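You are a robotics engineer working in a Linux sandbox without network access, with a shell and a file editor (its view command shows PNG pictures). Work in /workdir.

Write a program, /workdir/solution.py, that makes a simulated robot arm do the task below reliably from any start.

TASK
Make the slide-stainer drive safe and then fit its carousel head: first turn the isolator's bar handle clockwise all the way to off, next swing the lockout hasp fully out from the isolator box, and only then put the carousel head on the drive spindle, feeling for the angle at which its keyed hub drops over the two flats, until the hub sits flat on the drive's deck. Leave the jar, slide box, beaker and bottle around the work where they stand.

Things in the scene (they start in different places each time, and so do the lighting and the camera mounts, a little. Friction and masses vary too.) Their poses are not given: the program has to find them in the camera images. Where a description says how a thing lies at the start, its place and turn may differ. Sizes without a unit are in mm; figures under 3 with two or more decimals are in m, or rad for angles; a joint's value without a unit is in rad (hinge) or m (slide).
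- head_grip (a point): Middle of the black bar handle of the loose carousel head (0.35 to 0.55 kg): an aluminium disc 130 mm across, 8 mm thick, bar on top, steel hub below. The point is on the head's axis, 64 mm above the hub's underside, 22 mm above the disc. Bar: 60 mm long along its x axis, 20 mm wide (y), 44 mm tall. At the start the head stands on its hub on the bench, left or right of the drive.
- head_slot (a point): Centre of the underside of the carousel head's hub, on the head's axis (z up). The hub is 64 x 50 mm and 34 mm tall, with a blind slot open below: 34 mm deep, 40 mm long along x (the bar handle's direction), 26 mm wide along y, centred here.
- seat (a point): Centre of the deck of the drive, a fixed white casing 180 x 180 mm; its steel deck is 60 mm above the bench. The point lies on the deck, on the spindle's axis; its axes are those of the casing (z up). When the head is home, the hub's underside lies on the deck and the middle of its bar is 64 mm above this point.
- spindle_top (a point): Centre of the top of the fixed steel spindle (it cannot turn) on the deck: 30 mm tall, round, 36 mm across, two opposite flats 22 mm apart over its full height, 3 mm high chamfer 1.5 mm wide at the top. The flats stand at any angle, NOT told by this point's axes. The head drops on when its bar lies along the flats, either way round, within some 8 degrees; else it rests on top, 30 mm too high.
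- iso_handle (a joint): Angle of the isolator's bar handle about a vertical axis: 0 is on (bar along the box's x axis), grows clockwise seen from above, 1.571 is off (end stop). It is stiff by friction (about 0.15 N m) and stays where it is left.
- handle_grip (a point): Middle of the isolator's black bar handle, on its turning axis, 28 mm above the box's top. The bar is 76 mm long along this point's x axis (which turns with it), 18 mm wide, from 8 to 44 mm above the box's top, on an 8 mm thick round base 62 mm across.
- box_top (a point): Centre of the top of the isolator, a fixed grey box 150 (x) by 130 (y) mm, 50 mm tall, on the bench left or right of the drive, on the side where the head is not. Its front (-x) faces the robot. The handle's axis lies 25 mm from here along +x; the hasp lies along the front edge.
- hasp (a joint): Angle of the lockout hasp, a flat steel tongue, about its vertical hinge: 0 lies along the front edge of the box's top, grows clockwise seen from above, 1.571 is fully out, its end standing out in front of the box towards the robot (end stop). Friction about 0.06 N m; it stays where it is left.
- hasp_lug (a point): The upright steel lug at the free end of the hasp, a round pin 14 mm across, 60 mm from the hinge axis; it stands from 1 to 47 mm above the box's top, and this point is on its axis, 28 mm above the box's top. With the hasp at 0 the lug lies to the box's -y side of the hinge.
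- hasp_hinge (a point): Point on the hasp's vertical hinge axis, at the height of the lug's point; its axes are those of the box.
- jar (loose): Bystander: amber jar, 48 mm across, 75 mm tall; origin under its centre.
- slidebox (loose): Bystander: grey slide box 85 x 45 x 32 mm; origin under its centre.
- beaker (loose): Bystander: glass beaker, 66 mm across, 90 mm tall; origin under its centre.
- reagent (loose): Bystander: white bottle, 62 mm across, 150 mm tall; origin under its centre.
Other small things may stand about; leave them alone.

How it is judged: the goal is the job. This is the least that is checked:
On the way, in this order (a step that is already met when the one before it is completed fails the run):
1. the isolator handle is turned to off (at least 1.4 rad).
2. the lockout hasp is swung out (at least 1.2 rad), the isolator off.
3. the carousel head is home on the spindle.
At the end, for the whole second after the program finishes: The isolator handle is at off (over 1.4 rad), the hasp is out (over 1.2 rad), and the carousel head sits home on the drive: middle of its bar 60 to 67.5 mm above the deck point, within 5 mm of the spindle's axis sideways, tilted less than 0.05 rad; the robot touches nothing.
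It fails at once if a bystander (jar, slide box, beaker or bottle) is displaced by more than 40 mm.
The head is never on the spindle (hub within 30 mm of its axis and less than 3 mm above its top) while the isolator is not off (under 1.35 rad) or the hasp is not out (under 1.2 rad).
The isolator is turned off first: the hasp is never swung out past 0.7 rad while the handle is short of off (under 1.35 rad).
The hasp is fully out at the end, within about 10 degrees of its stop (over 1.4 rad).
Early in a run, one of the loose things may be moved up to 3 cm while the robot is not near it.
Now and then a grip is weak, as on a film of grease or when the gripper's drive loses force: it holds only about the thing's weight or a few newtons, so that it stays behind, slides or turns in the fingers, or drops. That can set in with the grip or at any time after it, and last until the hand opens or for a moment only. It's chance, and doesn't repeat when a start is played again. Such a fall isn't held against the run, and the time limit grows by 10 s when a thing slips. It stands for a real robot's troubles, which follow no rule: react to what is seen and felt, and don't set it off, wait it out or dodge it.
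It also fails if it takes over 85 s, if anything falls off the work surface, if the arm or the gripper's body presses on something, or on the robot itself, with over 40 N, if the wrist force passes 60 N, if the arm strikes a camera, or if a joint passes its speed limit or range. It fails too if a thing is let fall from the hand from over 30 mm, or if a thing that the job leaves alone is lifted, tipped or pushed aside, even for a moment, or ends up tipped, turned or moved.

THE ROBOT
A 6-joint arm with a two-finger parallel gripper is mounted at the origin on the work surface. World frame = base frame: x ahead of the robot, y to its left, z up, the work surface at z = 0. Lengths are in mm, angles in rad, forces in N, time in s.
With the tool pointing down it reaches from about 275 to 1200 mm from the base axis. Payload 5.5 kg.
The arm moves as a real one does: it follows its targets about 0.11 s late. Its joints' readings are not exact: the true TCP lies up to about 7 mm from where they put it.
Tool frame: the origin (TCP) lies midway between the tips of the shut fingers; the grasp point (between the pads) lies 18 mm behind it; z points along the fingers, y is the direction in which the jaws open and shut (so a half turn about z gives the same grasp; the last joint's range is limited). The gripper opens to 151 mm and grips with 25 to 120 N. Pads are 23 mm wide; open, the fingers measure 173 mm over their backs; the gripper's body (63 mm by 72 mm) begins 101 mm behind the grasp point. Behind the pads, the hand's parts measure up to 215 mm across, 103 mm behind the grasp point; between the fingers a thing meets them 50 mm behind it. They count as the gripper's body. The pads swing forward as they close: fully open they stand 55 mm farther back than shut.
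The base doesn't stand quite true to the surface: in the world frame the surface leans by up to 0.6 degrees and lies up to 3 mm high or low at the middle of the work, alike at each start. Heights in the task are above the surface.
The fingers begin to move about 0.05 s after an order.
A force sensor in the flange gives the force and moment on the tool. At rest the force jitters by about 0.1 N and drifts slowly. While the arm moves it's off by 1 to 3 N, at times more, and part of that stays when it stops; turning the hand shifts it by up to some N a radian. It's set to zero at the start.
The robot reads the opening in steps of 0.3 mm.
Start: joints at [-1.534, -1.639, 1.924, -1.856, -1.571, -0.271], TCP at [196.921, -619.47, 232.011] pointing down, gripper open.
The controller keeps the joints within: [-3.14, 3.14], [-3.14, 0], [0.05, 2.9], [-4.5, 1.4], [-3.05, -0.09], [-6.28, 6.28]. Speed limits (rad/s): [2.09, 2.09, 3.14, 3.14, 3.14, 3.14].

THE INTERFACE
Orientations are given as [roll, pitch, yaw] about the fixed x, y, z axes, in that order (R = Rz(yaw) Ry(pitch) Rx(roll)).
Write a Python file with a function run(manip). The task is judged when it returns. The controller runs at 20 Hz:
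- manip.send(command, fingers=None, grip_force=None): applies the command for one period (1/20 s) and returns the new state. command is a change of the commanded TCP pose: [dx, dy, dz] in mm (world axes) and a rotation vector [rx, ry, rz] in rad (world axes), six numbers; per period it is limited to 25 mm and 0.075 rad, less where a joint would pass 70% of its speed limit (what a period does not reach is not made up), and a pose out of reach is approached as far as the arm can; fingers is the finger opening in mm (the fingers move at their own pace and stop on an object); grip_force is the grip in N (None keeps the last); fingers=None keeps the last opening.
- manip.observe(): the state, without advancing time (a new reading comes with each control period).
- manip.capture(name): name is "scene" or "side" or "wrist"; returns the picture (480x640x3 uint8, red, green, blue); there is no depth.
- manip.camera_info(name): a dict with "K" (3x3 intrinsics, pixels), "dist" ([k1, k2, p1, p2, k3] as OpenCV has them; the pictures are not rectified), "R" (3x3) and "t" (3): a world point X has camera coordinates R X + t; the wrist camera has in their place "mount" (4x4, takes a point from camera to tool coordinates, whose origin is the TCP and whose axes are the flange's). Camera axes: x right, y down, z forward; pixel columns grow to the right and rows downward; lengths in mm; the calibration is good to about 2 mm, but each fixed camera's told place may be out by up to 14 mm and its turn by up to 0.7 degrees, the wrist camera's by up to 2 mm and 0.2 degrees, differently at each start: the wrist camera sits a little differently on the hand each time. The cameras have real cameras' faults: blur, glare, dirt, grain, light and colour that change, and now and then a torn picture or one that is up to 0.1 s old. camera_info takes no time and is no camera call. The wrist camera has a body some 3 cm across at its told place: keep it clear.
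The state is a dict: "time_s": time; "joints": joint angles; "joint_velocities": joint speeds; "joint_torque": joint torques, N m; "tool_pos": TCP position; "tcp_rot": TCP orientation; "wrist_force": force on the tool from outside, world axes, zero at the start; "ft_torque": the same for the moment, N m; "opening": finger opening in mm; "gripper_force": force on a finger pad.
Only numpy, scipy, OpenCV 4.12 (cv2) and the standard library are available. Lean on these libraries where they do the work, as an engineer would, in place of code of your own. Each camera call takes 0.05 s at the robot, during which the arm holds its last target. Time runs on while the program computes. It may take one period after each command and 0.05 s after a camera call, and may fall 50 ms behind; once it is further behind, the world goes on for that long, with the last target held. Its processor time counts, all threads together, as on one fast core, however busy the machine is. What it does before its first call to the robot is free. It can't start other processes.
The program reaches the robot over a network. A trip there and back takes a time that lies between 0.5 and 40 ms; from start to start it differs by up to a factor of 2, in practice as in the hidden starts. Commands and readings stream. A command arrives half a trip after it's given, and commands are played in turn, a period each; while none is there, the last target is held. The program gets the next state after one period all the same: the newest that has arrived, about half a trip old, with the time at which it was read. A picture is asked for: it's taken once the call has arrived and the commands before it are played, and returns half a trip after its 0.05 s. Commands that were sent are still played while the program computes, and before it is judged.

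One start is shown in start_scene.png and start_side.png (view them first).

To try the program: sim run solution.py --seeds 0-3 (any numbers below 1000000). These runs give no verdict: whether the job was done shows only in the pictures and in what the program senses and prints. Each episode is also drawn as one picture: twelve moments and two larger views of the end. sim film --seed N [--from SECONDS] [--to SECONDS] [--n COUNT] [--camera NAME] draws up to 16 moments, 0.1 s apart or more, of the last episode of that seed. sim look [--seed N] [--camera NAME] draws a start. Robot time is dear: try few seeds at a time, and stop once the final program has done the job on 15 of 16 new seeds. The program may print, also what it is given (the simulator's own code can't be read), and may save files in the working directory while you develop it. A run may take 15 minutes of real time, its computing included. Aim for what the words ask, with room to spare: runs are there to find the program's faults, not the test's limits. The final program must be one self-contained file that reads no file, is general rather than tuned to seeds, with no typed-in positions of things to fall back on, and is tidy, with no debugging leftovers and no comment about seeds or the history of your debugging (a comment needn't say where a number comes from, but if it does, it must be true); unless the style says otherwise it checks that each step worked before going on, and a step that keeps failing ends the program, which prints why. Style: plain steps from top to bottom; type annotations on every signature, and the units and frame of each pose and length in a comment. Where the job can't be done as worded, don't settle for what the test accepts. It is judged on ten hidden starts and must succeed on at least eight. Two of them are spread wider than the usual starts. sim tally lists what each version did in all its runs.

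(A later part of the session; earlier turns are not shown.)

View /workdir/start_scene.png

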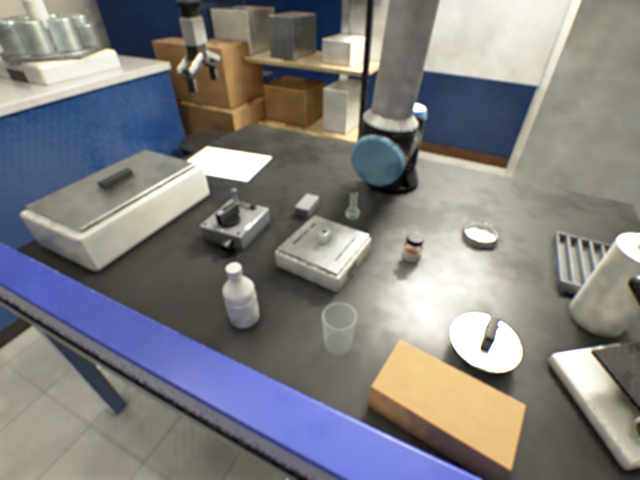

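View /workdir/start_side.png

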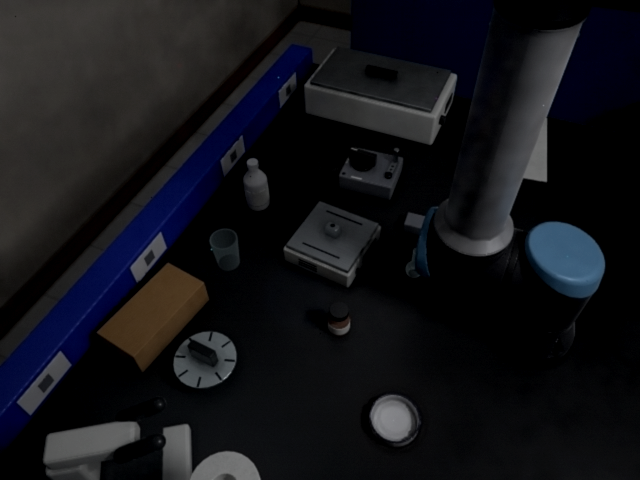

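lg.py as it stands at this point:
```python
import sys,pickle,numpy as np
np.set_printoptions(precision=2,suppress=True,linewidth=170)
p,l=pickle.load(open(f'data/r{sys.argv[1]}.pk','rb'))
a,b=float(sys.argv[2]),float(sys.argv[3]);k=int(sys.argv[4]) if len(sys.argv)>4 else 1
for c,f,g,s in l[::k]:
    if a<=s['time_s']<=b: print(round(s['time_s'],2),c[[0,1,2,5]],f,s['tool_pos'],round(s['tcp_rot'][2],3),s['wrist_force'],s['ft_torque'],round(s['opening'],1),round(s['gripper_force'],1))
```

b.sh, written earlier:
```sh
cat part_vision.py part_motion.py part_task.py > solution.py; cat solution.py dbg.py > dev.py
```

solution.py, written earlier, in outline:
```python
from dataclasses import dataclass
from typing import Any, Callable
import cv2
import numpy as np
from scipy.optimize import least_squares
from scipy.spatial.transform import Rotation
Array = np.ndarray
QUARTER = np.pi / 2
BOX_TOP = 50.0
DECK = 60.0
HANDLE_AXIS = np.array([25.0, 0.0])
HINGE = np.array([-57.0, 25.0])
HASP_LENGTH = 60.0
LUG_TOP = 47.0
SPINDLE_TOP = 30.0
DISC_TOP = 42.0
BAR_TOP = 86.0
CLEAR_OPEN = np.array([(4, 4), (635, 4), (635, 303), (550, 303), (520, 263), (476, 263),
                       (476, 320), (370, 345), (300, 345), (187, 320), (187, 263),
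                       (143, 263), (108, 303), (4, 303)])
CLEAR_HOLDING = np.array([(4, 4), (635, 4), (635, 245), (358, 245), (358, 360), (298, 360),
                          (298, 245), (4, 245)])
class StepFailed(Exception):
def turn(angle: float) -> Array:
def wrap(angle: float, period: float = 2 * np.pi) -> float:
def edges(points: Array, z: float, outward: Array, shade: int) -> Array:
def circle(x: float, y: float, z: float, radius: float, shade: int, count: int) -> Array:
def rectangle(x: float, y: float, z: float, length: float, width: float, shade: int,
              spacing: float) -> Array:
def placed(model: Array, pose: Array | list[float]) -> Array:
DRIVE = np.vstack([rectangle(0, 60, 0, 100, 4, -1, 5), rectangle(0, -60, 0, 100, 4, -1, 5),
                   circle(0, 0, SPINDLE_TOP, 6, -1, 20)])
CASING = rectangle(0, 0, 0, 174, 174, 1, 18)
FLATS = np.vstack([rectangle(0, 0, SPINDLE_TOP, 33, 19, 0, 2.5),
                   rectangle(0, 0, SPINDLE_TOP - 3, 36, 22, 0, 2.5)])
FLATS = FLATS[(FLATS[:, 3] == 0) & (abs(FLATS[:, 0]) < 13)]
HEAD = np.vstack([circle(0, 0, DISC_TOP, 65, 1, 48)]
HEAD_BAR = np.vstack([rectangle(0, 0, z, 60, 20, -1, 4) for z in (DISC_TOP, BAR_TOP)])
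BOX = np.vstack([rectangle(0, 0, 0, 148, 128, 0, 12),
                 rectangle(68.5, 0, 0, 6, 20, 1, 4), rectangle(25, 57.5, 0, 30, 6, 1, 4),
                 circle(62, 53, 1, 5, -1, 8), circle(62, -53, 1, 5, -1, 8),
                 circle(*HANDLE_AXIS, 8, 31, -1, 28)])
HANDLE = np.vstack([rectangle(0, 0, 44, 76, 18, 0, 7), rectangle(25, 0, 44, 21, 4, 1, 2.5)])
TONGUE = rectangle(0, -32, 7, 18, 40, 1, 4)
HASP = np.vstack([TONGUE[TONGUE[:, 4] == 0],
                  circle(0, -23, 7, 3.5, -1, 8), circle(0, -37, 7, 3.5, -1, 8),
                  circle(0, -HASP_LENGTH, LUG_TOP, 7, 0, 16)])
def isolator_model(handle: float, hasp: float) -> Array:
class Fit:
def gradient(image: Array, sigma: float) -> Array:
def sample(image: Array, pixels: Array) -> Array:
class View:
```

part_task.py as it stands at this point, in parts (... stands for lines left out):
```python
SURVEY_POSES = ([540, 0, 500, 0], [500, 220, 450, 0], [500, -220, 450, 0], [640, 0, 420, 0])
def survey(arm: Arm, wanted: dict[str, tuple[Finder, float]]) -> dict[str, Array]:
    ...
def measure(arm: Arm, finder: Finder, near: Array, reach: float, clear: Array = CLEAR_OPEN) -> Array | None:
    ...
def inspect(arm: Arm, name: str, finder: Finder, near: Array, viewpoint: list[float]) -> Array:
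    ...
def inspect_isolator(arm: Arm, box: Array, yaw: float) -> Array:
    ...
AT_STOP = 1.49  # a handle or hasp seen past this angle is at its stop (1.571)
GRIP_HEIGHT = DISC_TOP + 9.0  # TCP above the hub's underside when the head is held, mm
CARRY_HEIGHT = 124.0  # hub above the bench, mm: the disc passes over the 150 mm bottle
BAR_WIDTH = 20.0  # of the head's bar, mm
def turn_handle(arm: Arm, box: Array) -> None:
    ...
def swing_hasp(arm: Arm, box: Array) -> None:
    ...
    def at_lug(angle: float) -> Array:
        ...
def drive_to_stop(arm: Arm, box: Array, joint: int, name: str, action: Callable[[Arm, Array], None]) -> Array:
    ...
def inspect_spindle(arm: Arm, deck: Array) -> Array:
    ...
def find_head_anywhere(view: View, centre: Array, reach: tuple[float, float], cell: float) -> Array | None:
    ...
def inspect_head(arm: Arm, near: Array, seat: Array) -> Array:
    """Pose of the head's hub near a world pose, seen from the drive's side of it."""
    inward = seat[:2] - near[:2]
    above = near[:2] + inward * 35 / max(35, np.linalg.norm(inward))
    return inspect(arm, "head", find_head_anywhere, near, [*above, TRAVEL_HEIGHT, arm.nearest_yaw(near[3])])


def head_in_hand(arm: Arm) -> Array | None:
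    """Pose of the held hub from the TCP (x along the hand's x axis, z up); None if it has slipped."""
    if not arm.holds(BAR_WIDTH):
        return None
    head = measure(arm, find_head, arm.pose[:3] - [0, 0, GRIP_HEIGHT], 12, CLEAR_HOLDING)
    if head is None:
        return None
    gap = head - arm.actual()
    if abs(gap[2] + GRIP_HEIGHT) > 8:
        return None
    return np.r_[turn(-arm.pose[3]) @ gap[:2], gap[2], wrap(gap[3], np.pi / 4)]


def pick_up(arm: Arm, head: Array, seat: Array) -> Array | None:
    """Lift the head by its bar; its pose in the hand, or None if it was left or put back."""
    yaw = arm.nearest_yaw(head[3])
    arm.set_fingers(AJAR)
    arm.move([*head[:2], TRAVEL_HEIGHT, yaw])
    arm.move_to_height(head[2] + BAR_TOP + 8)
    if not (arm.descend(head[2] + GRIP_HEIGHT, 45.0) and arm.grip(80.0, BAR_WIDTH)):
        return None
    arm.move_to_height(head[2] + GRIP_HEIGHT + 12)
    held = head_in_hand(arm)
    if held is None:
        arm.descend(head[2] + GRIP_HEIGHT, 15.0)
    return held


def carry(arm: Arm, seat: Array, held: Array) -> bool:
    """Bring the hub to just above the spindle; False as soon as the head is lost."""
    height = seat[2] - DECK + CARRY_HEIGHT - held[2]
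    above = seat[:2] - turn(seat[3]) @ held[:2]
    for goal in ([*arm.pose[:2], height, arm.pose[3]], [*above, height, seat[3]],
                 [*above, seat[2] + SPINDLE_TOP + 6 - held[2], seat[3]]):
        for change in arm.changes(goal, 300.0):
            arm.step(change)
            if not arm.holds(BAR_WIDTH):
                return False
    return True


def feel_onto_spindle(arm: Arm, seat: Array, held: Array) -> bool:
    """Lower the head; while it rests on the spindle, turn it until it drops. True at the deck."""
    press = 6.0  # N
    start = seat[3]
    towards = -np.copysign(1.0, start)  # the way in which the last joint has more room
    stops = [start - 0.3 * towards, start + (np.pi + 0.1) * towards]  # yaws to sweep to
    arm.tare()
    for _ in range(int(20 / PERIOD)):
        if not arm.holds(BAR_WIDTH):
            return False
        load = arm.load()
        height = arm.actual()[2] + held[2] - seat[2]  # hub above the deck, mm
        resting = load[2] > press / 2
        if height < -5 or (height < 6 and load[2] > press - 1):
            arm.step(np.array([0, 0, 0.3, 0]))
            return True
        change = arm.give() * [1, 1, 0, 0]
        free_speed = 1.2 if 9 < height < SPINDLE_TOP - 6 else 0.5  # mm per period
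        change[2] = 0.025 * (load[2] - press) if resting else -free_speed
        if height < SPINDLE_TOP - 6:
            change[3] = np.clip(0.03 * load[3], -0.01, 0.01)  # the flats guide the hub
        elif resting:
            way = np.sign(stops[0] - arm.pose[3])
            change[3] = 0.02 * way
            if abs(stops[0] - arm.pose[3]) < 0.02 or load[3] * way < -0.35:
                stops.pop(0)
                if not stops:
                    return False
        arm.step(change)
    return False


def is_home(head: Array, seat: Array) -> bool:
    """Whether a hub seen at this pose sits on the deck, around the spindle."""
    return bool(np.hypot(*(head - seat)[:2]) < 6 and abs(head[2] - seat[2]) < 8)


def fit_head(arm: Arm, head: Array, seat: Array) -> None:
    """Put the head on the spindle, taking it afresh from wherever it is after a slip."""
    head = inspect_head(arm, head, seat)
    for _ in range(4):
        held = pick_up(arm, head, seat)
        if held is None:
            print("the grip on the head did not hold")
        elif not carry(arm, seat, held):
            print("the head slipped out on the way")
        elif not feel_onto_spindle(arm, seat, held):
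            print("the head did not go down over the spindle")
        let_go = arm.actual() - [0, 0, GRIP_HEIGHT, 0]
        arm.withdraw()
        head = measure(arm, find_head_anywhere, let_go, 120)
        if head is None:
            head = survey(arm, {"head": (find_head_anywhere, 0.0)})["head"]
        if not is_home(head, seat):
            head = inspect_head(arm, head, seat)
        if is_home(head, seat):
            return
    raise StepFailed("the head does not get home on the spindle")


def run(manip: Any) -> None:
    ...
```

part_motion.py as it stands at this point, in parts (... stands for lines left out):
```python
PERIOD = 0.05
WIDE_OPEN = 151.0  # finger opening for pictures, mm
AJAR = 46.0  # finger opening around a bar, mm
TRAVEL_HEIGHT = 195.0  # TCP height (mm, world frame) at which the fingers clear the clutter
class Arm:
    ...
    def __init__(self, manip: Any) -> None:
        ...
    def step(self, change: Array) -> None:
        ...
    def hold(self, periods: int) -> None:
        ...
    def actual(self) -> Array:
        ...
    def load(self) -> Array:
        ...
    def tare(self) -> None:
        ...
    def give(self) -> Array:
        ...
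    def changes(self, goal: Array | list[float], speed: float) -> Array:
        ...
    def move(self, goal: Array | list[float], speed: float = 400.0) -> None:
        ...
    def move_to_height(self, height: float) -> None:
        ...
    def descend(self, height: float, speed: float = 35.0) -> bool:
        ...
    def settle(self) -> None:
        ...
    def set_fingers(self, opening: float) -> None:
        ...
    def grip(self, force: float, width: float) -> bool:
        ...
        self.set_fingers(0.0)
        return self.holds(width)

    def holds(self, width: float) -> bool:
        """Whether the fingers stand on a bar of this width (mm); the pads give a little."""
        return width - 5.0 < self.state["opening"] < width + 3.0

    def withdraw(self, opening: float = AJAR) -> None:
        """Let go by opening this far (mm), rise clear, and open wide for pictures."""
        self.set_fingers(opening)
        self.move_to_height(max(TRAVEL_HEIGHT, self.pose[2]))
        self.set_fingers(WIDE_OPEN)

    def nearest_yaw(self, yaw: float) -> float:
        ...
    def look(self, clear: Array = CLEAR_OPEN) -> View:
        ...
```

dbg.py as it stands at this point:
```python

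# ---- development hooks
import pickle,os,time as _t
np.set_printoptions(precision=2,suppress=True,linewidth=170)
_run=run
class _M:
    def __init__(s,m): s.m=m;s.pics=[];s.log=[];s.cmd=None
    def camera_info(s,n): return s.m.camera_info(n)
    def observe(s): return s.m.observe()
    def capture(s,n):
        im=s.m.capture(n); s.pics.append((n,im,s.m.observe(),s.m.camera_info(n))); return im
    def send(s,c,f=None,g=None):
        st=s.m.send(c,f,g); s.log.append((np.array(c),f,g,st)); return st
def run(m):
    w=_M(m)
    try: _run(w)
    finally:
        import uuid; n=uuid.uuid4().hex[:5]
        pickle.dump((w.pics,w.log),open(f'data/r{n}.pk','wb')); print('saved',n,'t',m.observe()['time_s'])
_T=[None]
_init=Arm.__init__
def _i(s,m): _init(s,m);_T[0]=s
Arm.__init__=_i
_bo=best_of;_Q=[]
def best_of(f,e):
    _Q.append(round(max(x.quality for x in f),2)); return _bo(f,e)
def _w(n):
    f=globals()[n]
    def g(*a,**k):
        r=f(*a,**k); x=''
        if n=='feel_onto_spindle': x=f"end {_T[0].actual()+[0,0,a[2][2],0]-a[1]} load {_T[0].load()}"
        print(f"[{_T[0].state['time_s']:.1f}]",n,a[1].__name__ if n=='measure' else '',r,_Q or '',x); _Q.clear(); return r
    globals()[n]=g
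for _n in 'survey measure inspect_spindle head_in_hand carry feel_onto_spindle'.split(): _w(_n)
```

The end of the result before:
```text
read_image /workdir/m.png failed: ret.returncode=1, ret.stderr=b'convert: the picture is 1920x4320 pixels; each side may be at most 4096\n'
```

```bash
cd /workdir; python3 - <<'E'
s=open('part_task.py').read()
a=s.index("def head_in_hand(");b=s.index("def is_home(")
s=s[:a]+'''def head_in_hand(arm: Arm) -> Array | None:
    """Position (mm) of the held hub from the TCP, x along the hand's x axis and z up."""
    if not arm.holds(BAR_WIDTH):
        return None
    head = measure(arm, find_head, arm.pose[:3] - [0, 0, GRIP_HEIGHT + 5], 15, CLEAR_HOLDING)
    if head is None:
        return None
    gap = head - arm.actual()
    return np.append(turn(-arm.pose[3]) @ gap[:2], gap[2])


def pick_up(arm: Arm, head: Array) -> bool:
    """Lift the head by its bar to carrying height; if the grip fails, lower it again."""
    arm.set_fingers(AJAR)
    arm.move([*head[:2], TRAVEL_HEIGHT, arm.nearest_yaw(head[3])])
    arm.move_to_height(head[2] + BAR_TOP + 8)
    if not (arm.descend(head[2] + GRIP_HEIGHT, 45.0) and arm.grip(80.0, BAR_WIDTH)):
        return False
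    arm.move_to_height(head[2] + GRIP_HEIGHT + 12)
    held = head_in_hand(arm)
    if held is not None and abs(held[2] + GRIP_HEIGHT) < 6:
        for change in arm.changes([*arm.pose[:2], CARRY_HEIGHT + GRIP_HEIGHT, arm.pose[3]], 250.0):
            if not arm.holds_firmly(BAR_WIDTH):
                break
            arm.step(change)
        else:
            return True
    if arm.holds(BAR_WIDTH):
        arm.descend(head[2] + GRIP_HEIGHT)
    return False


def carry(arm: Arm, seat: Array) -> bool:
    """Bring the head over the spindle, its bar along the flats; False as soon as it is lost."""
    for change in arm.changes([*seat[:2], arm.pose[2], seat[3]], 300.0):
        arm.step(change)
        if not arm.holds(BAR_WIDTH):
            return False
    return True


def feel_onto_spindle(arm: Arm, seat: Array) -> bool:
    """Lower the head; while it rests on the spindle, turn it until it drops. True once it is down."""
    press = 6.0  # N
    held = head_in_hand(arm)
    if held is None:
        held = np.array([0.0, 0.0, -GRIP_HEIGHT])
    arm.move([*(seat[:2] - turn(seat[3]) @ held[:2]), arm.pose[2], seat[3]])
    arm.tare()
    roomy = -np.copysign(1.0, seat[3])  # the way in which the last joint can turn further
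    sweep = [seat[3] - 0.3 * roomy, seat[3] + (np.pi + 0.1) * roomy]  # yaws to turn to
    landed = 0  # periods of resting below the spindle's top
    for _ in range(int(20 / PERIOD)):
        if not arm.holds(BAR_WIDTH) or not sweep:
            break
        load = arm.load()
        height = arm.actual()[2] + held[2] - seat[2]  # hub above the deck, mm
        resting = load[2] > press / 2
        engaged = height < SPINDLE_TOP - 6
        landed = landed + 1 if resting and engaged else 0
        if height < -5 or landed > (3 if height < 4 else 20):
            return True
        near_contact = height < 7 or -6 < height - SPINDLE_TOP < 8
        change = arm.give()
        change[2] = 0.025 * (load[2] - press) if resting else (-0.5 if near_contact else -1.3)
        if engaged:
            change[3] = np.clip(0.03 * load[3], -0.01, 0.01)  # the flats guide the hub
        elif resting:
            way = np.sign(sweep[0] - arm.pose[3])
            change[3] = 0.02 * way
            if abs(sweep[0] - arm.pose[3]) < 0.02 or load[3] * way < -0.35:
                sweep.pop(0)
        arm.step(change)
    return False


'''+s[b:]
s=s.replace('''        held = pick_up(arm, head, seat)
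        if held is None:
''','''        if not pick_up(arm, head):
''').replace("carry(arm, seat, held)","carry(arm, seat)").replace("feel_onto_spindle(arm, seat, held)","feel_onto_spindle(arm, seat)")
open('part_task.py','w').write(s)
s=open('part_motion.py').read()
s=s.replace('''    def withdraw(''','''    def holds_firmly(self, width: float) -> bool:
        """Whether they do so with at least half of the commanded force."""
        return self.holds(width) and self.state["gripper_force"] > self.grip_force / 2

    def withdraw(''')
open('part_motion.py','w').write(s)
s=open('dbg.py').read()
s=s.replace("[0,0,a[2][2],0]","[0,0,-51.5,0]").replace("head_in_hand carry","head_in_hand pick_up carry")
open('dbg.py','w').write(s)
E
sh b.sh; sim run dev.py --seeds 26-31 | grep -v drawn
```

```text
seed 26: ran (46.38 s, 0.67 s of it while the program computed)
  peaks (forces smoothed over 0.04 s; joint_speed as a share of its limit): {'wrist_N': 17.56, 'joint_speed': 0.44}
  printed:
    [2.7] survey  {'isolator': array([571.31, 307.02,  52.49,  -0.07,   0.12,   0.03]), 'drive': array([537.44, -18.07,  58.59,   0.09]), 'head': array([ 623.16, -310.21,   10.96,    2.82])} [0.72, 0.96, 0.93] 
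    [5.0] measure find_isolator [569.97 309.24  47.2   -0.07   0.13   0.04] [0.67, 0.67] 
    [13.9] measure find_isolator [571.33 310.11  48.1   -0.07   1.59   0.03] [0.61, 0.61] 
    isolator off: handle seen at 1.59 rad
    [22.4] measure find_isolator [571.93 307.9   47.71  -0.07   1.56   1.57] [0.6, 0.6] 
    hasp out: seen at 1.57 rad
    [24.3] measure find_drive [539.5  -20.01  59.01   0.09] [0.99, 0.99] 
    [25.9] measure find_drive [538.78 -20.92  59.08   0.09] [1.0, 1.0] 
    [29.3] measure find_drive [537.45 -18.09  58.89   0.09] [1.0, 1.0] 
    [29.9] inspect_spindle  [537.45 -18.09  58.89  -0.97]  
    [31.5] measure find_head_anywhere [ 642.24 -305.03    0.51    2.82] [0.99, 0.99] 
    [36.4] measure find_head [ 641.73 -304.59   11.9     2.82] [0.84, 0.84] 
    [36.4] head_in_hand  [ -0.25   0.09 -51.22]  
    [37.2] pick_up  True  
    [38.6] carry  True  
    [39.2] measure find_head [537.   -17.64 122.72   2.17] [0.84, 0.84] 
    [39.2] head_in_hand  [ -0.36   0.05 -51.88]  
    [43.2] feel_onto_spindle  True  end [ 0.58 -0.47 -0.11  0.01] load [-2.65 -0.06 12.82  0.04]
    [45.1] measure find_head_anywhere [537.7  -17.87  58.24   2.18] [0.93, 0.92] 
    head home after 45.1 s
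    saved d3b4b t 45.0833
seed 27: ran (44.5 s, 0.75 s of it while the program computed)
  peaks (forces smoothed over 0.04 s; joint_speed as a share of its limit): {'wrist_N': 12.98, 'joint_speed': 0.55}
  printed:
    [2.7] survey  {'isolator': array([418.95, 380.15,  48.31,  -0.15,   0.02,   0.12]), 'drive': array([425.27,  17.86,  55.64,  -0.06]), 'head': array([ 605.06, -364.84,    8.34,    0.38])} [0.67, 0.94, 0.91] 
    [5.2] measure find_isolator [415.44 384.38  44.95  -0.15   0.04   0.12] [0.71, 0.73] 
    [14.2] measure find_isolator [412.69 385.94  44.69  -0.15   1.58   0.12] [0.59, 0.58] 
    isolator off: handle seen at 1.58 rad
    [22.7] measure find_isolator [416.08 388.29  41.41  -0.15   1.58   1.57] [0.57, 0.58] 
    hasp out: seen at 1.57 rad
    [24.6] measure find_drive [423.51  22.01  56.59  -0.06] [1.0, 1.0] 
    [26.2] measure find_drive [424.73  21.7   56.66  -0.06] [0.99, 0.99] 
    [26.8] inspect_spindle  [424.73  21.7   56.66  -4.06]  
    [28.7] measure find_head_anywhere [ 613.16 -391.99   -0.58    0.38] [0.96, 0.97] 
    [33.7] measure find_head [ 611.71 -390.46   10.23    0.38] [0.85, 0.85] 
    [33.7] head_in_hand  [  0.63  -1.54 -51.81]  
    [34.5] pick_up  True  
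    [36.4] carry  True  
    [37.0] measure find_head [425.47  22.82 121.84   2.23] [0.76, 0.76] 
    [37.0] head_in_hand  [  0.13  -1.46 -52.76]  
    [41.2] feel_onto_spindle  True  end [-0.54 -1.23  0.12  0.  ] load [-2.58  0.67 14.75  0.  ]
    [43.1] measure find_head_anywhere [425.13  22.05  55.27   2.23] [0.78, 0.78] 
    head home after 43.1 s
    saved 744c9 t 43.2
seed 28: ran (52.43 s, 0.73 s of it while the program computed)
  peaks (forces smoothed over 0.04 s; joint_speed as a share of its limit): {'wrist_N': 15.86, 'joint_speed': 0.63}
  printed:
    [2.7] survey  {'isolator': array([570.45, 348.51,  48.47,   0.17,   0.06,   0.09]), 'drive': array([574.65,  51.65,  57.4 ,  -0.18]), 'head': array([ 471.22, -291.31,    7.26,    2.41])} [0.67, 0.97, 0.92] 
    [5.1] measure find_isolator [568.4  351.31  45.16   0.16   0.08   0.1 ] [0.7, 0.71] 
    [14.1] measure find_isolator [566.99 349.3   44.42   0.17   1.59   0.1 ] [0.57, 0.61] 
    isolator off: handle seen at 1.59 rad
    [22.9] measure find_isolator [566.36 349.93  42.31   0.17   1.6    1.59] [0.6, 0.57] 
    hasp out: seen at 1.59 rad
    [24.7] measure find_drive [569.34  50.66  57.44  -0.18] [1.0, 1.0] 
    [26.5] measure find_drive [570.56  49.73  57.23  -0.18] [1.0, 1.0] 
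    [27.1] inspect_spindle  [570.56  49.73  57.23  -1.96]  
    [29.0] measure find_head_anywhere [ 447.88 -284.45   -2.51    2.42] [0.98, 0.98] 
    [33.9] measure find_head [ 447.33 -283.21   -1.73    2.42] [0.9, 0.91] 
    [33.9] head_in_hand  [ -1.     0.51 -62.15]  
    [34.3] pick_up  False  
    the grip on the head did not hold
    [36.3] measure find_head_anywhere [ 447.4  -283.15   -2.67    2.42] [0.99, 0.98] 
    [37.2] measure find_head_anywhere [ 447.49 -282.96   -2.52    2.42] [0.98, 0.98] 
    [42.1] measure find_head [ 446.81 -281.72    9.21    2.42] [0.96, 0.94] 
    [42.1] head_in_hand  [ -0.73   0.35 -50.9 ]  
    [42.9] pick_up  True  
    [44.5] carry  True  
    [45.0] measure find_head [570.98  50.56 122.94   1.18] [0.94, 0.94] 
    [45.0] head_in_hand  [ -0.97   0.48 -51.62]  
    [49.1] feel_onto_spindle  True  end [-0.41 -0.8   0.28  0.  ] load [-2.26  0.41 12.56  0.03]
    [51.1] measure find_head_anywhere [570.28  49.31  56.91   1.18] [0.96, 0.95] 
    head home after 51.1 s
    saved 9ba67 t 51.1333
seed 29: ran (49.55 s, 0.93 s of it while the program computed)
  peaks (forces smoothed over 0.04 s; joint_speed as a share of its limit): {'wrist_N': 13.44, 'joint_speed': 0.4}
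  printed:
    [2.7] survey  {'isolator': array([502.91, 299.77,  48.95,   0.07,   0.05,  -0.03]), 'drive': array([468.05,  -4.09,  58.72,  -0.08]), 'head': array([ 509.92, -363.4 ,   10.02,    2.32])} [0.68, 0.9, 0.87] 
    [5.1] measure find_isolator [501.96 300.37  47.47   0.07   0.07  -0.02] [0.7, 0.7] 
    [14.2] measure find_isolator [502.07 301.36  45.79   0.06   1.57  -0.04] [0.56, 0.57] 
    isolator off: handle seen at 1.57 rad
    [22.2] measure find_isolator [502.53 300.66  47.34   0.07   1.56   1.47] [0.54, 0.55] 
    the hasp is only at 1.47 rad
    [29.2] measure find_isolator [504.25 300.73  44.49   0.07   1.59   1.57] [0.58, 0.58] 
    hasp out: seen at 1.57 rad
    [30.9] measure find_drive [468.    -4.38  58.86  -0.08] [0.99, 0.99] 
    [32.3] measure find_drive [468.17  -4.78  58.81  -0.08] [1.0, 0.99] 
    [33.0] inspect_spindle  [468.17  -4.78  58.81  -3.61]  
    [34.7] measure find_head_anywhere [ 497.35 -343.      1.14    2.32] [1.0, 1.0] 
    [39.4] measure find_head [ 496.88 -341.91   11.68    2.33] [0.9, 0.9] 
    [39.4] head_in_hand  [  0.57  -0.42 -52.17]  
    [40.2] pick_up  True  
    [41.7] carry  True  
    [42.3] measure find_head [467.85  -4.28 121.59   2.67] [0.83, 0.83] 
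    [42.3] head_in_hand  [  0.2   -0.33 -53.06]  
    [46.3] feel_onto_spindle  True  end [ 0.53 -0.56  0.94 -0.01] load [-2.42  0.6  13.76  0.02]
    [48.2] measure find_head_anywhere [468.17  -4.83  58.8    2.67] [0.97, 0.95] 
    head home after 48.2 s
    saved 3ffb8 t 48.25
seed 30: ran (45.68 s, 0.72 s of it while the program computed)
  peaks (forces smoothed over 0.04 s; joint_speed as a share of its limit): {'wrist_N': 11.2, 'joint_speed': 0.44}
  printed:
    [2.7] survey  {'isolator': array([ 564.09, -403.09,   39.02,    0.07,    0.12,    0.08]), 'drive': array([472.69, -79.87,  56.69,   0.04]), 'head': array([476.24, 428.98,   8.99,   2.88])} [0.63, 0.91, 0.84] 
    [5.2] measure find_isolator [ 562.64 -400.46   47.29    0.08    0.12    0.07] [0.71, 0.71] 
    [14.2] measure find_isolator [ 562.92 -399.88   47.18    0.08    1.58    0.07] [0.57, 0.57] 
    isolator off: handle seen at 1.58 rad
    [22.8] measure find_isolator [ 562.57 -401.15   48.68    0.08    1.56    1.57] [0.61, 0.59] 
    hasp out: seen at 1.57 rad
    [24.6] measure find_drive [471.9  -81.33  56.79   0.05] [0.99, 0.99] 
    [27.1] measure find_drive [470.8  -80.8   56.75   0.05] [1.0, 1.0] 
    [27.7] inspect_spindle  [470.8  -80.8   56.75  -1.23]  
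    [29.8] measure find_head_anywhere [488.42 448.58  -3.79   2.88] [0.98, 0.98] 
    [34.8] measure find_head [487.36 448.24   7.42   2.88] [0.93, 0.9] 
    [34.8] head_in_hand  [ -0.5   -0.23 -51.38]  
    [35.6] pick_up  True  
    [37.7] carry  True  
    [38.3] measure find_head [469.89 -79.76 121.9    1.91] [0.85, 0.82] 
    [38.3] head_in_hand  [ -1.01  -0.27 -52.65]  
    [42.4] feel_onto_spindle  True  end [ 1.03 -1.16  0.38 -0.01] load [-2.51  0.87 13.42 -0.01]
    [44.3] measure find_head_anywhere [471.33 -80.86  55.29   1.91] [0.91, 0.91] 
    head home after 44.3 s
    saved d5c7b t 44.375
seed 31: ran (44.58 s, 0.79 s of it while the program computed)
  peaks (forces smoothed over 0.04 s; joint_speed as a share of its limit): {'wrist_N': 22.74, 'joint_speed': 0.56}
  printed:
    [2.7] survey  {'isolator': array([608.71, 196.9 ,  50.97,   0.24,   0.02,  -0.05]), 'drive': array([ 582.86, -153.41,   60.16,   -0.01]), 'head': array([ 497.75, -362.12,   11.26,    0.27])} [0.72, 0.9, 0.91] 
    [4.9] measure find_isolator [608.4  199.66  46.39   0.24   0.04  -0.02] [0.72, 0.7] 
    [13.8] measure find_isolator [604.19 199.55  48.31   0.25   1.58  -0.04] [0.68, 0.69] 
    isolator off: handle seen at 1.58 rad
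    [22.7] measure find_isolator [605.74 203.54  44.5    0.25   1.58   1.58] [0.62, 0.62] 
    hasp out: seen at 1.58 rad
    [24.6] measure find_drive [ 578.99 -149.19   59.38   -0.  ] [1.0, 0.99] 
    [27.1] measure find_drive [ 579.29 -153.14   59.1    -0.  ] [1.0, 1.0] 
    [27.7] inspect_spindle  [ 579.29 -153.14   59.1    -1.02]  
    [29.6] measure find_head_anywhere [ 479.54 -361.6    -1.23    0.27] [0.98, 0.98] 
    [34.5] measure find_head [ 479.72 -363.52   10.31    0.27] [0.9, 0.88] 
    [34.5] head_in_hand  [ -0.21  -2.36 -51.06]  
    [35.3] pick_up  True  
    [36.6] carry  True  
    [37.2] measure find_head [ 576.73 -153.84  122.79    2.12] [0.86, 0.86] 
    [37.2] head_in_hand  [ -0.43  -2.41 -51.8 ]  
    [41.3] feel_onto_spindle  True  end [ 2.72  0.69 -0.23 -0.  ] load [-1.29  1.19 12.27  0.01]
    [43.2] measure find_head_anywhere [ 579.78 -152.99   58.42    2.12] [0.95, 0.95] 
    head home after 43.2 s
    saved 143bc t 43.275
6 run
```

```bash
cd /workdir; python3 lg.py 3ffb8 17.8 20.6 2; cat > t4.py <<'E'
from solution import *
import solution as S,pickle,glob,os
np.set_printoptions(precision=2,suppress=True,linewidth=170)
tiles=[];iso=[]
for f in sorted(glob.glob('data/r*.pk'),key=os.path.getmtime):
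    p,l=pickle.load(open(f,'rb')); last=None
    for e in p:
        tp=e[2]['tool_pos']
        if e[2]['opening']<140 or tp[2]>300 or (last is not None and np.linalg.norm(np.r_[tp,e[2]['tcp_rot'][2]*100]-last)<2): continue
        last=np.r_[tp,e[2]['tcp_rot'][2]*100]
        v=View(e[1],e[2],e[3],CLEAR_OPEN)
        if tp[2]<135:
            d=find_drive(v,np.r_[tp[:2],60],(30,30),1.5)
            if d is None: continue
            yaws=np.radians(np.arange(-90,90,1.5));sc=v.supports(FLATS,d,yaws);y=yaws[sc.argmax()]
            print(f,round(y,2),round(sc.max(),2),round(sc[abs(wrap(yaws-y,np.pi))>.35].max(),2))
            c=v.pixels((d[:3]+[0,0,20])[None])[0].astype(int)
            im=cv2.resize(v.grey[c[1]-45:c[1]+45,c[0]-45:c[0]+45],None,fx=3,fy=3,interpolation=cv2.INTER_CUBIC).clip(0,255).astype('u1');im=cv2.cvtColor(im,8)
            for a in v.project(placed(FLATS,[*d[:3],y]))[0]: cv2.circle(im,tuple(np.rint((a-c+45)*3+1).astype(int)),1,(0,0,255),-1)
            tiles.append(im)
        else:
            b=find_isolator(v,np.r_[tp[:2],50],(60,60),1.5)
            if b is not None: iso.append((e,b))
pickle.dump(iso,open('data/iso.pkl','wb'))
while len(tiles)%6: tiles.append(tiles[0]*0)
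cv2.imwrite('m.png',np.vstack([np.hstack(tiles[i:i+6]) for i in range(0,len(tiles),6)]))
E
python3 t4.py
```

View /workdir/m.png

```text
17.87 [-2.47  1.09  0.   -0.05] 17.0 [423.95 266.2   76.86] -1.908 [ 3.43 -3.12 -0.75] [ 0.27 -0.62  0.04] 17.1 0.7
17.97 [-2.36  1.31  0.   -0.04] 17.0 [419.   268.21  76.9 ] -1.998 [ 2.93 -2.97 -1.16] [ 0.23 -0.65  0.05] 17.1 0.7
18.07 [-2.23  1.52  0.   -0.04] 17.0 [414.23 270.67  76.93] -2.088 [ 3.48 -4.31 -0.66] [ 0.18 -0.66  0.06] 17.1 0.7
18.17 [-2.09  1.71  0.   -0.04] 17.0 [409.63 273.54  76.91] -2.177 [ 3.04 -4.47 -0.27] [ 0.14 -0.67  0.08] 17.1 0.7
18.27 [-1.92  1.89  0.   -0.05] 17.0 [405.38 276.8   76.93] -2.268 [ 2.65 -5.57 -0.53] [ 0.09 -0.71  0.09] 17.1 0.7
18.37 [-1.75  2.06  0.   -0.04] 17.0 [401.43 280.41  76.95] -2.358 [ 2.22 -5.6  -0.14] [ 0.02 -0.68  0.1 ] 17.1 0.7
18.47 [-1.55  2.21  0.   -0.04] 17.0 [397.81 284.39  76.95] -2.448 [ 2.7  -5.43  0.11] [-0.04 -0.66  0.09] 17.1 0.7
18.57 [-1.35  2.34  0.   -0.04] 17.0 [394.54 288.67  76.92] -2.538 [ 2.84 -7.38  0.02] [-0.09 -0.66  0.11] 17.1 0.7
18.67 [-1.13  2.45  0.   -0.04] 17.0 [391.66 293.22  76.92] -2.628 [ 1.78 -7.97  0.31] [-0.13 -0.64  0.11] 17.1 0.7
18.77 [-0.91  2.54  0.   -0.04] 17.0 [389.23 298.04  76.92] -2.718 [ 1.92 -8.44 -0.23] [-0.19 -0.64  0.14] 17.1 0.7
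18.87 [-0.68  2.61  0.   -0.04] 17.0 [387.21 303.03  76.91] -2.808 [ 1.66 -8.54  0.65] [-0.24 -0.63  0.13] 17.1 0.6
18.97 [-0.11  0.59  0.   -0.01] 17.0 [385.68 308.16  76.9 ] -2.897 [ 0.47 -8.7   0.08] [-0.2  -0.58  0.14] 17.1 0.6
19.07 [-0.1   0.59  0.   -0.01] 17.0 [384.87 311.55  76.9 ] -2.954 [ 0.1  -7.94  0.24] [-0.19 -0.49  0.13] 17.1 0.5
19.17 [ 0.29 -1.78  0.    0.03] 17.0 [384.54 313.11  76.89] -2.981 [-0.45 -8.29  0.3 ] [-0.12 -0.44  0.14] 17.1 0.5
19.27 [0. 0. 0. 0.] 32.0 [384.5  312.71  76.83] -2.973 [-1.38 -8.15  0.41] [ 0.06 -0.01  0.14] 22.0 0.0
19.37 [0. 0. 0. 0.] 32.0 [384.52 312.27  76.78] -2.967 [-1.12 -7.73  0.17] [ 0.08 -0.01  0.13] 31.8 0.0
19.47 [0.   0.   4.83 0.  ] 32.0 [384.39 312.19  77.36] -2.966 [-1.32 -7.81 -1.09] [ 0.09 -0.02  0.12] 32.1 0.0
19.57 [0.   0.   9.65 0.  ] 32.0 [384.13 312.04  83.63] -2.966 [-1.46 -8.35 -2.7 ] [ 0.1  -0.04  0.13] 32.1 0.0
19.67 [ 0.    0.   14.48  0.  ] 32.0 [384.1  312.04  99.03] -2.966 [-1.03 -8.33 -1.32] [ 0.1  -0.04  0.12] 32.1 0.0
19.77 [ 0.    0.   14.48  0.  ] 32.0 [384.31 312.12 124.04] -2.966 [-2.09 -7.67 -1.57] [ 0.07 -0.    0.12] 32.1 0.0
19.87 [0.   0.   9.65 0.  ] 32.0 [384.93 312.36 153.58] -2.966 [-1.42 -7.92  0.48] [ 0.09 -0.04  0.13] 32.1 0.0
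19.97 [0.   0.   4.83 0.  ] 32.0 [385.13 312.43 176.62] -2.966 [-1.86 -7.74  1.37] [ 0.09 -0.03  0.13] 32.1 0.0
20.07 [0. 0. 0. 0.] 151.0 [385.12 312.41 190.18] -2.966 [-1.39 -7.75  1.03] [ 0.08 -0.01  0.12] 32.1 0.0
20.17 [0. 0. 0. 0.] 151.0 [384.94 312.36 194.58] -2.966 [-1.41 -7.8   0.39] [0.08 0.   0.14] 44.9 0.0
20.27 [0. 0. 0. 0.] 151.0 [384.67 312.27 195.04] -2.966 [-1.37 -7.88  0.39] [0.09 0.01 0.13] 60.9 0.0
20.37 [0. 0. 0. 0.] 151.0 [384.58 312.22 195.04] -2.966 [-1.05 -7.83  0.13] [ 0.07 -0.    0.13] 77.0 0.0
20.47 [0. 0. 0. 0.] 151.0 [384.51 312.2  194.99] -2.966 [-1.1  -7.69  0.04] [0.08 0.01 0.13] 93.0 0.0
20.57 [0. 0. 0. 0.] 151.0 [384.51 312.21 194.99] -2.966 [-1.07 -7.75  0.39] [0.08 0.01 0.12] 109.1 0.0
data/r41e9c.pk -0.1 0.53 0.3
data/r41e9c.pk -0.03 0.42 0.31
data/r41e9c.pk -0.08 0.65 0.47
data/r46fdc.pk -1.54 0.4 0.22
data/r46fdc.pk -1.52 0.7 0.42
data/r7247b.pk -1.2 0.74 0.43
data/r7247b.pk -1.18 0.7 0.35
data/r9e307.pk -1.05 0.36 0.23
data/r9e307.pk -0.99 0.63 0.38
data/r42045.pk -1.49 0.46 0.3
data/r42045.pk 1.54 0.72 0.6
data/r744c9.pk -0.89 0.52 0.42
data/r744c9.pk -0.94 0.68 0.42
data/rd3b4b.pk -0.92 0.24 0.18
data/rd3b4b.pk -1.05 0.32 0.16
data/rd3b4b.pk -0.99 0.45 0.28
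data/r3ffb8.pk -0.47 0.31 0.17
data/r3ffb8.pk -0.45 0.37 0.16
data/r9ba67.pk 1.15 0.33 0.26
data/r9ba67.pk 1.2 0.55 0.32
data/r143bc.pk -1.02 0.68 0.43
data/r143bc.pk -1.02 0.63 0.34
data/rd5c7b.pk -1.2 0.36 0.19
data/rd5c7b.pk -1.07 0.39 0.32
```

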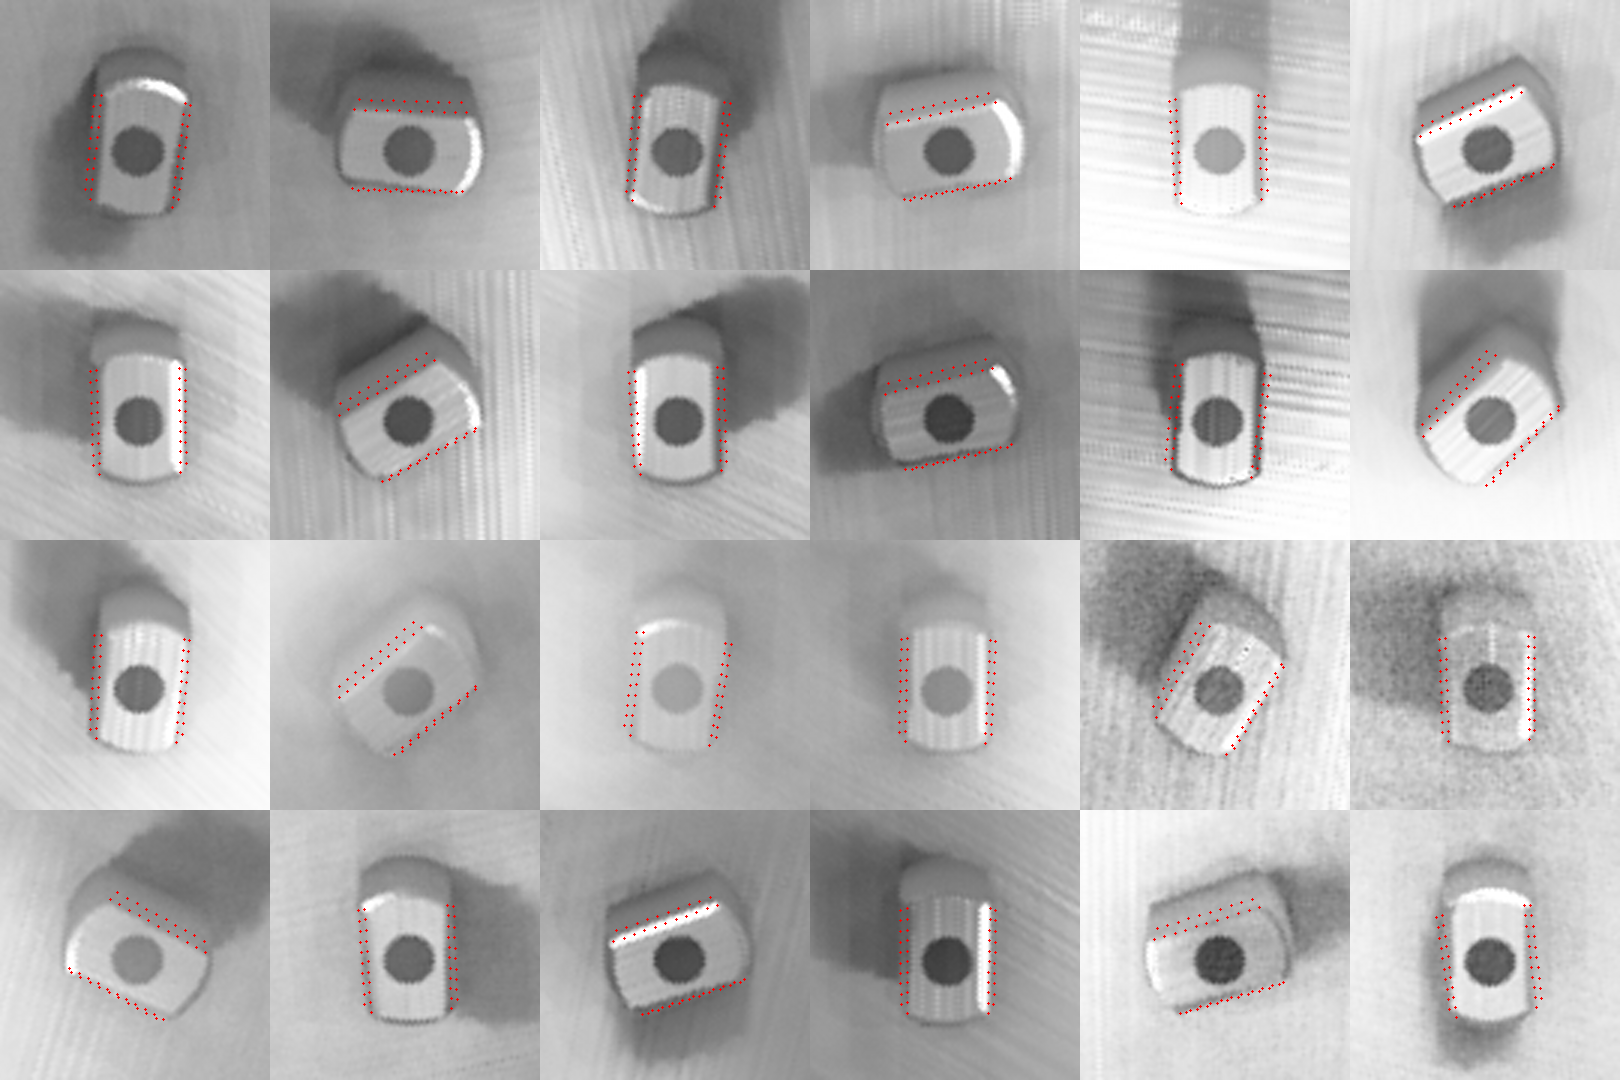

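```bash
cd /workdir; cat > t5.py <<'E'
from solution import *
import pickle
np.set_printoptions(precision=2,suppress=True,linewidth=170)
iso=pickle.load(open('data/iso.pkl','rb'))
V=[(View(e[1],e[2],e[3],CLEAR_OPEN),b) for e,b in iso]
names='ox oy oz l1x l1l l1w l2x l2y l2l l2w sx sy sz sr px pl pw bl bw hx hy tz tw h1 h2 hr'.split()
g0=np.array([148,128,0,68.5,6,20,25,57.5,30,6,62,53,1,5,25,21,4,76,18,-57,25,7,18,23,37,3.5],float)
def rect(x,y,z,l,w,s,sp,l0,w0):
    m=rectangle(0,0,z,l0,w0,s,sp);m[:,0]=m[:,0]*l/l0+x;m[:,1]=m[:,1]*w/w0+y;return m
def parts(g):
    G=dict(zip(names,g));ox,oy,oz,l1x,l1l,l1w,l2x,l2y,l2l,l2w,sx,sy,sz,sr,px,pl,pw,bl,bw,hx,hy,tz,tw,h1,h2,hr=g
    T=rect(0,-32,tz,tw,40,1,4,18,40)
    return ([rect(0,0,oz,ox,oy,0,12,148,128),rect(l1x,0,0.2,l1l,l1w,1,4,6,20),rect(l2x,l2y,0.2,l2l,l2w,1,4,30,6),circle(sx,sy,sz,sr,-1,8),circle(sx,-sy,sz,sr,-1,8),circle(25,0,8,31,-1,28)],
      [rect(0,0,44,bl,bw,0,7,76,18),rect(px,0,44.2,pl,pw,1,2.5,21,4)],[T[T[:,4]==0],circle(0,-h1,tz,hr,-1,8),circle(0,-h2,tz,hr,-1,8),circle(0,-60,47,7,0,16)],(hx,hy))
def model(P,p): return placed(np.vstack(P[0]+[placed(np.vstack(P[1]),[25,0,0,-p[4]]),placed(np.vstack(P[2]),[*P[3],0,-p[5]])]),p)
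g=g0.copy();poses=np.array([np.r_[b,0] for v,b in V])
from scipy.sparse import lil_matrix
for it in range(3):
    P=parts(g);obs=[]
    for (v,b),p in zip(V,poses):
        m=model(P,p);at,n=v.project(m);st=np.arange(-2,2.01,.1)
        sl=sample(v.slope,at[:,None]+st[:,None]*n[:,None]);ac=np.einsum('nmk,nk->nm',sl,n);ac=np.where(m[:,5:]>0,ac,abs(ac));pk=ac.argmax(1);r=np.arange(len(m))
        ok=(ac[r,pk]>v.grain)&(abs(st[pk])<1.9)&(ac[r,pk]>.85*np.linalg.norm(sl[r,pk],axis=1))
        w=np.maximum(ac-.7*ac[r,pk,None],0)*(abs(st-st[pk,None])<=1.25)+1e-9
        obs.append((ok,at+n*(w@st/w.sum(1))[:,None],n))
    N=len(obs[0][0])
    def res(x):
        P=parts(x[:len(g)]);o=[]
        for (v,b),p,(ok,f,n) in zip(V,x[len(g):].reshape(-1,7),obs):
            m=model(P,p);o.append(np.r_[ok*(((v.pixels(m)-f)*n).sum(1)-p[6]*m[:,5]),p[6]])
        return np.r_[np.concatenate(o),(x[:len(g)]-g0)*.1]
    S=lil_matrix((len(V)*(N+1)+len(g),len(g)+7*len(V)));S[:,:len(g)]=1
    for i in range(len(V)):S[i*(N+1):(i+1)*(N+1),len(g)+7*i:len(g)+7*i+7]=1
    r=least_squares(res,np.r_[g,poses.ravel()],jac_sparsity=S,loss='soft_l1',f_scale=.3,x_scale='jac',max_nfev=25)
    g=r.x[:len(g)];poses=r.x[len(g):].reshape(-1,7)
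print({k:round(float(x),1) for k,x in zip(names,g)})
R=r.fun[:-len(g)].reshape(len(V),-1)[:,:-1];OK=np.array([o[0] for o in obs]);k=0
for q in P[0]+P[1]+P[2]:
    s=slice(k,k+len(q));k+=len(q);print(len(q),OK[:,s].mean().round(2),np.sqrt((R[:,s][OK[:,s]]**2).mean()).round(2))
print(np.c_[poses,[b[2] for v,b in V]])
E
python3 t5.py
cat > t6.py <<'E'
from solution import *
import pickle,glob,os
yaws=np.radians(np.arange(-90,90,1.5))
for f in sorted(glob.glob('data/r*.pk'),key=os.path.getmtime):
    p,l=pickle.load(open(f,'rb')); out={}
    for e in p[::2]:
        tp=e[2]['tool_pos']
        if e[2]['opening']<140 or tp[2]>135: continue
        v=View(e[1],e[2],e[3],CLEAR_OPEN);d=find_drive(v,np.r_[tp[:2],60],(30,30),1.5)
        for pw in (3,12,40):
            sc=[]
            for y in yaws:
                at,n=v.project(placed(FLATS,[*d[:3],y]));s=sample(v.slope,at[:,None])[:,0];m=np.linalg.norm(s,axis=1)+1e-6
                sc.append(np.mean((m/np.hypot(m,2*v.grain))**3*abs((s*n).sum(1)/m)**pw))
            sc=np.array(sc);y=yaws[sc.argmax()]
            out.setdefault(pw,[]).append(f"{y%np.pi:.2f}({sc[abs(wrap(yaws-y,np.pi))>.3].max()/sc.max():.1f})")
    print(f,*[' '.join(x)+' | ' for x in out.values()])
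E
python3 t6.py
```

```text
{'ox': 151.6, 'oy': 131.2, 'oz': -4.9, 'l1x': 70.1, 'l1l': 6.4, 'l1w': 20.9, 'l2x': 25.2, 'l2y': 58.9, 'l2l': 31.0, 'l2w': 6.3, 'sx': 62.7, 'sy': 53.6, 'sz': 1.1, 'sr': 4.7, 'px': 26.0, 'pl': 19.2, 'pw': 4.1, 'bl': 75.8, 'bw': 16.9, 'hx': -56.0, 'hy': 25.0, 'tz': 4.7, 'tw': 17.7, 'h1': 21.6, 'h2': 35.8, 'hr': 3.5}
46 0.87 0.52
14 0.85 0.39
20 0.89 0.38
8 0.94 0.4
8 1.0 0.34
28 0.62 0.58
28 0.69 0.85
20 0.96 0.16
20 0.97 0.31
8 1.0 0.24
8 1.0 0.25
16 0.96 0.56
[[ 610.26  224.41   44.14    0.03    0.06    0.04   -0.27   47.3 ]
 [ 613.18  225.09   44.08    0.03    1.58    0.04   -0.19   46.83]
 [ 613.49  222.1    44.85    0.03    1.56    1.57   -0.25   46.46]
 [ 599.99 -328.42   44.8    -0.17    0.1     0.08   -0.25   48.57]
 [ 601.62 -325.5    44.97   -0.17    1.58    0.08   -0.04   47.8 ]
 [ 604.22 -327.01   46.22   -0.17    1.57    1.58   -0.18   50.08]
 [ 550.62  327.85   40.75    0.      0.15    0.05   -0.15   44.62]
 [ 551.07  328.62   41.02    0.      1.58    0.04   -0.02   45.53]
 [ 551.44  328.23   42.16   -0.      1.57    1.57   -0.15   43.78]
 [ 585.5  -360.59   46.22    0.02    0.09    0.14   -0.19   50.59]
 [ 586.3  -359.83   46.4     0.02    1.58    0.14   -0.11   49.43]
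 [ 586.57 -360.39   47.66    0.02    1.58    1.58   -0.1    50.82]
 [ 514.01 -183.98   42.05   -0.12    0.07    0.14   -0.31   45.57]
 [ 512.49 -183.33   42.08   -0.12    1.58    0.14   -0.19   44.73]
 [ 512.71 -181.77   43.73   -0.13    1.57    1.58   -0.15   46.49]
 [ 414.11  384.2    41.07   -0.15    0.04    0.16   -0.17   44.96]
 [ 412.74  386.74   41.71   -0.15    1.57    0.15    0.09   44.69]
 [ 415.12  388.18   42.2    -0.15    1.56    1.57   -0.16   41.68]
 [ 568.7   309.03   43.53   -0.07    0.13    0.07   -0.11   47.26]
 [ 571.59  310.92   43.72   -0.07    1.58    0.07   -0.17   48.07]
 [ 573.    307.83   44.7    -0.07    1.57    1.57   -0.17   47.94]
 [ 500.71  299.85   43.31    0.07    0.06    0.01   -0.08   47.3 ]
 [ 502.08  301.66   44.05    0.07    1.58    0.      0.05   45.74]
 [ 503.44  300.73   44.78    0.07    1.57    1.48    0.05   49.  ]
 [ 503.56  300.53   44.7     0.07    1.57    1.58    0.06   45.27]
 [ 567.12  350.75   41.52    0.17    0.08    0.13   -0.3    45.25]
 [ 566.87  349.55   41.15    0.17    1.58    0.13   -0.35   44.44]
 [ 565.39  349.92   42.45    0.17    1.56    1.58   -0.26   42.19]
 [ 607.4   198.97   42.78    0.25    0.04    0.02   -0.07   46.41]
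 [ 604.08  200.5    43.29    0.25    1.58    0.01   -0.13   48.3 ]
 [ 605.23  203.51   44.66    0.25    1.56    1.57   -0.21   44.62]
 [ 561.61 -401.     43.64    0.08    0.11    0.11   -0.32   47.21]
 [ 562.96 -399.7    44.17    0.08    1.57    0.1    -0.29   47.45]
 [ 563.92 -401.1    44.78    0.08    1.56    1.58   -0.22   48.7 ]]
data/r41e9c.pk 3.04(0.7) 3.06(0.7) |  3.04(0.4) 3.04(0.5) |  3.04(0.2) 3.06(0.2) | 
data/r46fdc.pk 1.60(0.6) 1.62(0.7) 1.62(0.7) |  1.60(0.4) 1.62(0.5) 1.62(0.5) |  1.60(0.2) 1.60(0.2) 1.60(0.2) | 
data/r7247b.pk 1.94(0.7) 1.96(0.6) 1.96(0.6) |  1.96(0.6) 1.96(0.4) 1.96(0.4) |  1.96(0.3) 1.96(0.2) 1.96(0.2) | 
data/r9e307.pk 2.09(0.7) 2.15(0.6) 2.15(0.6) |  2.09(0.4) 2.15(0.5) 2.15(0.5) |  2.09(0.2) 2.15(0.2) 2.12(0.2) | 
data/r42045.pk 1.65(0.7) 1.65(0.7) 1.60(0.8) |  1.65(0.6) 1.65(0.6) 1.60(0.7) |  1.65(0.4) 1.65(0.4) 1.68(0.4) | 
data/r744c9.pk 2.25(0.9) 2.20(0.7) 2.09(0.7) |  2.25(0.9) 2.17(0.4) 2.17(0.4) |  2.12(0.3) 2.17(0.2) 2.17(0.2) | 
data/rd3b4b.pk 2.23(0.8) 2.09(0.6) 2.09(0.6) 2.15(0.7) |  2.23(0.6) 2.07(0.5) 2.07(0.5) 2.17(0.4) |  2.23(0.4) 2.07(0.4) 2.23(0.5) 2.17(0.1) | 
data/r3ffb8.pk 2.67(0.5) 2.70(0.5) 2.67(0.4) |  2.67(0.4) 2.67(0.3) 2.67(0.4) |  2.67(0.2) 2.67(0.2) 2.67(0.2) | 
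data/r9ba67.pk 1.15(0.8) 1.20(0.6) 1.20(0.6) |  1.13(0.7) 1.20(0.4) 1.23(0.5) |  1.13(0.5) 1.23(0.3) 1.26(0.3) | 
data/r143bc.pk 2.12(0.7) 2.12(0.5) 2.12(0.5) |  2.12(0.5) 2.12(0.4) 2.12(0.4) |  2.12(0.2) 2.09(0.2) 2.12(0.2) | 
data/rd5c7b.pk 1.94(0.6) 2.07(0.9) 2.07(0.9) |  1.94(0.4) 1.88(0.5) 1.88(0.6) |  1.91(0.2) 1.88(0.2) 1.88(0.4) |
```

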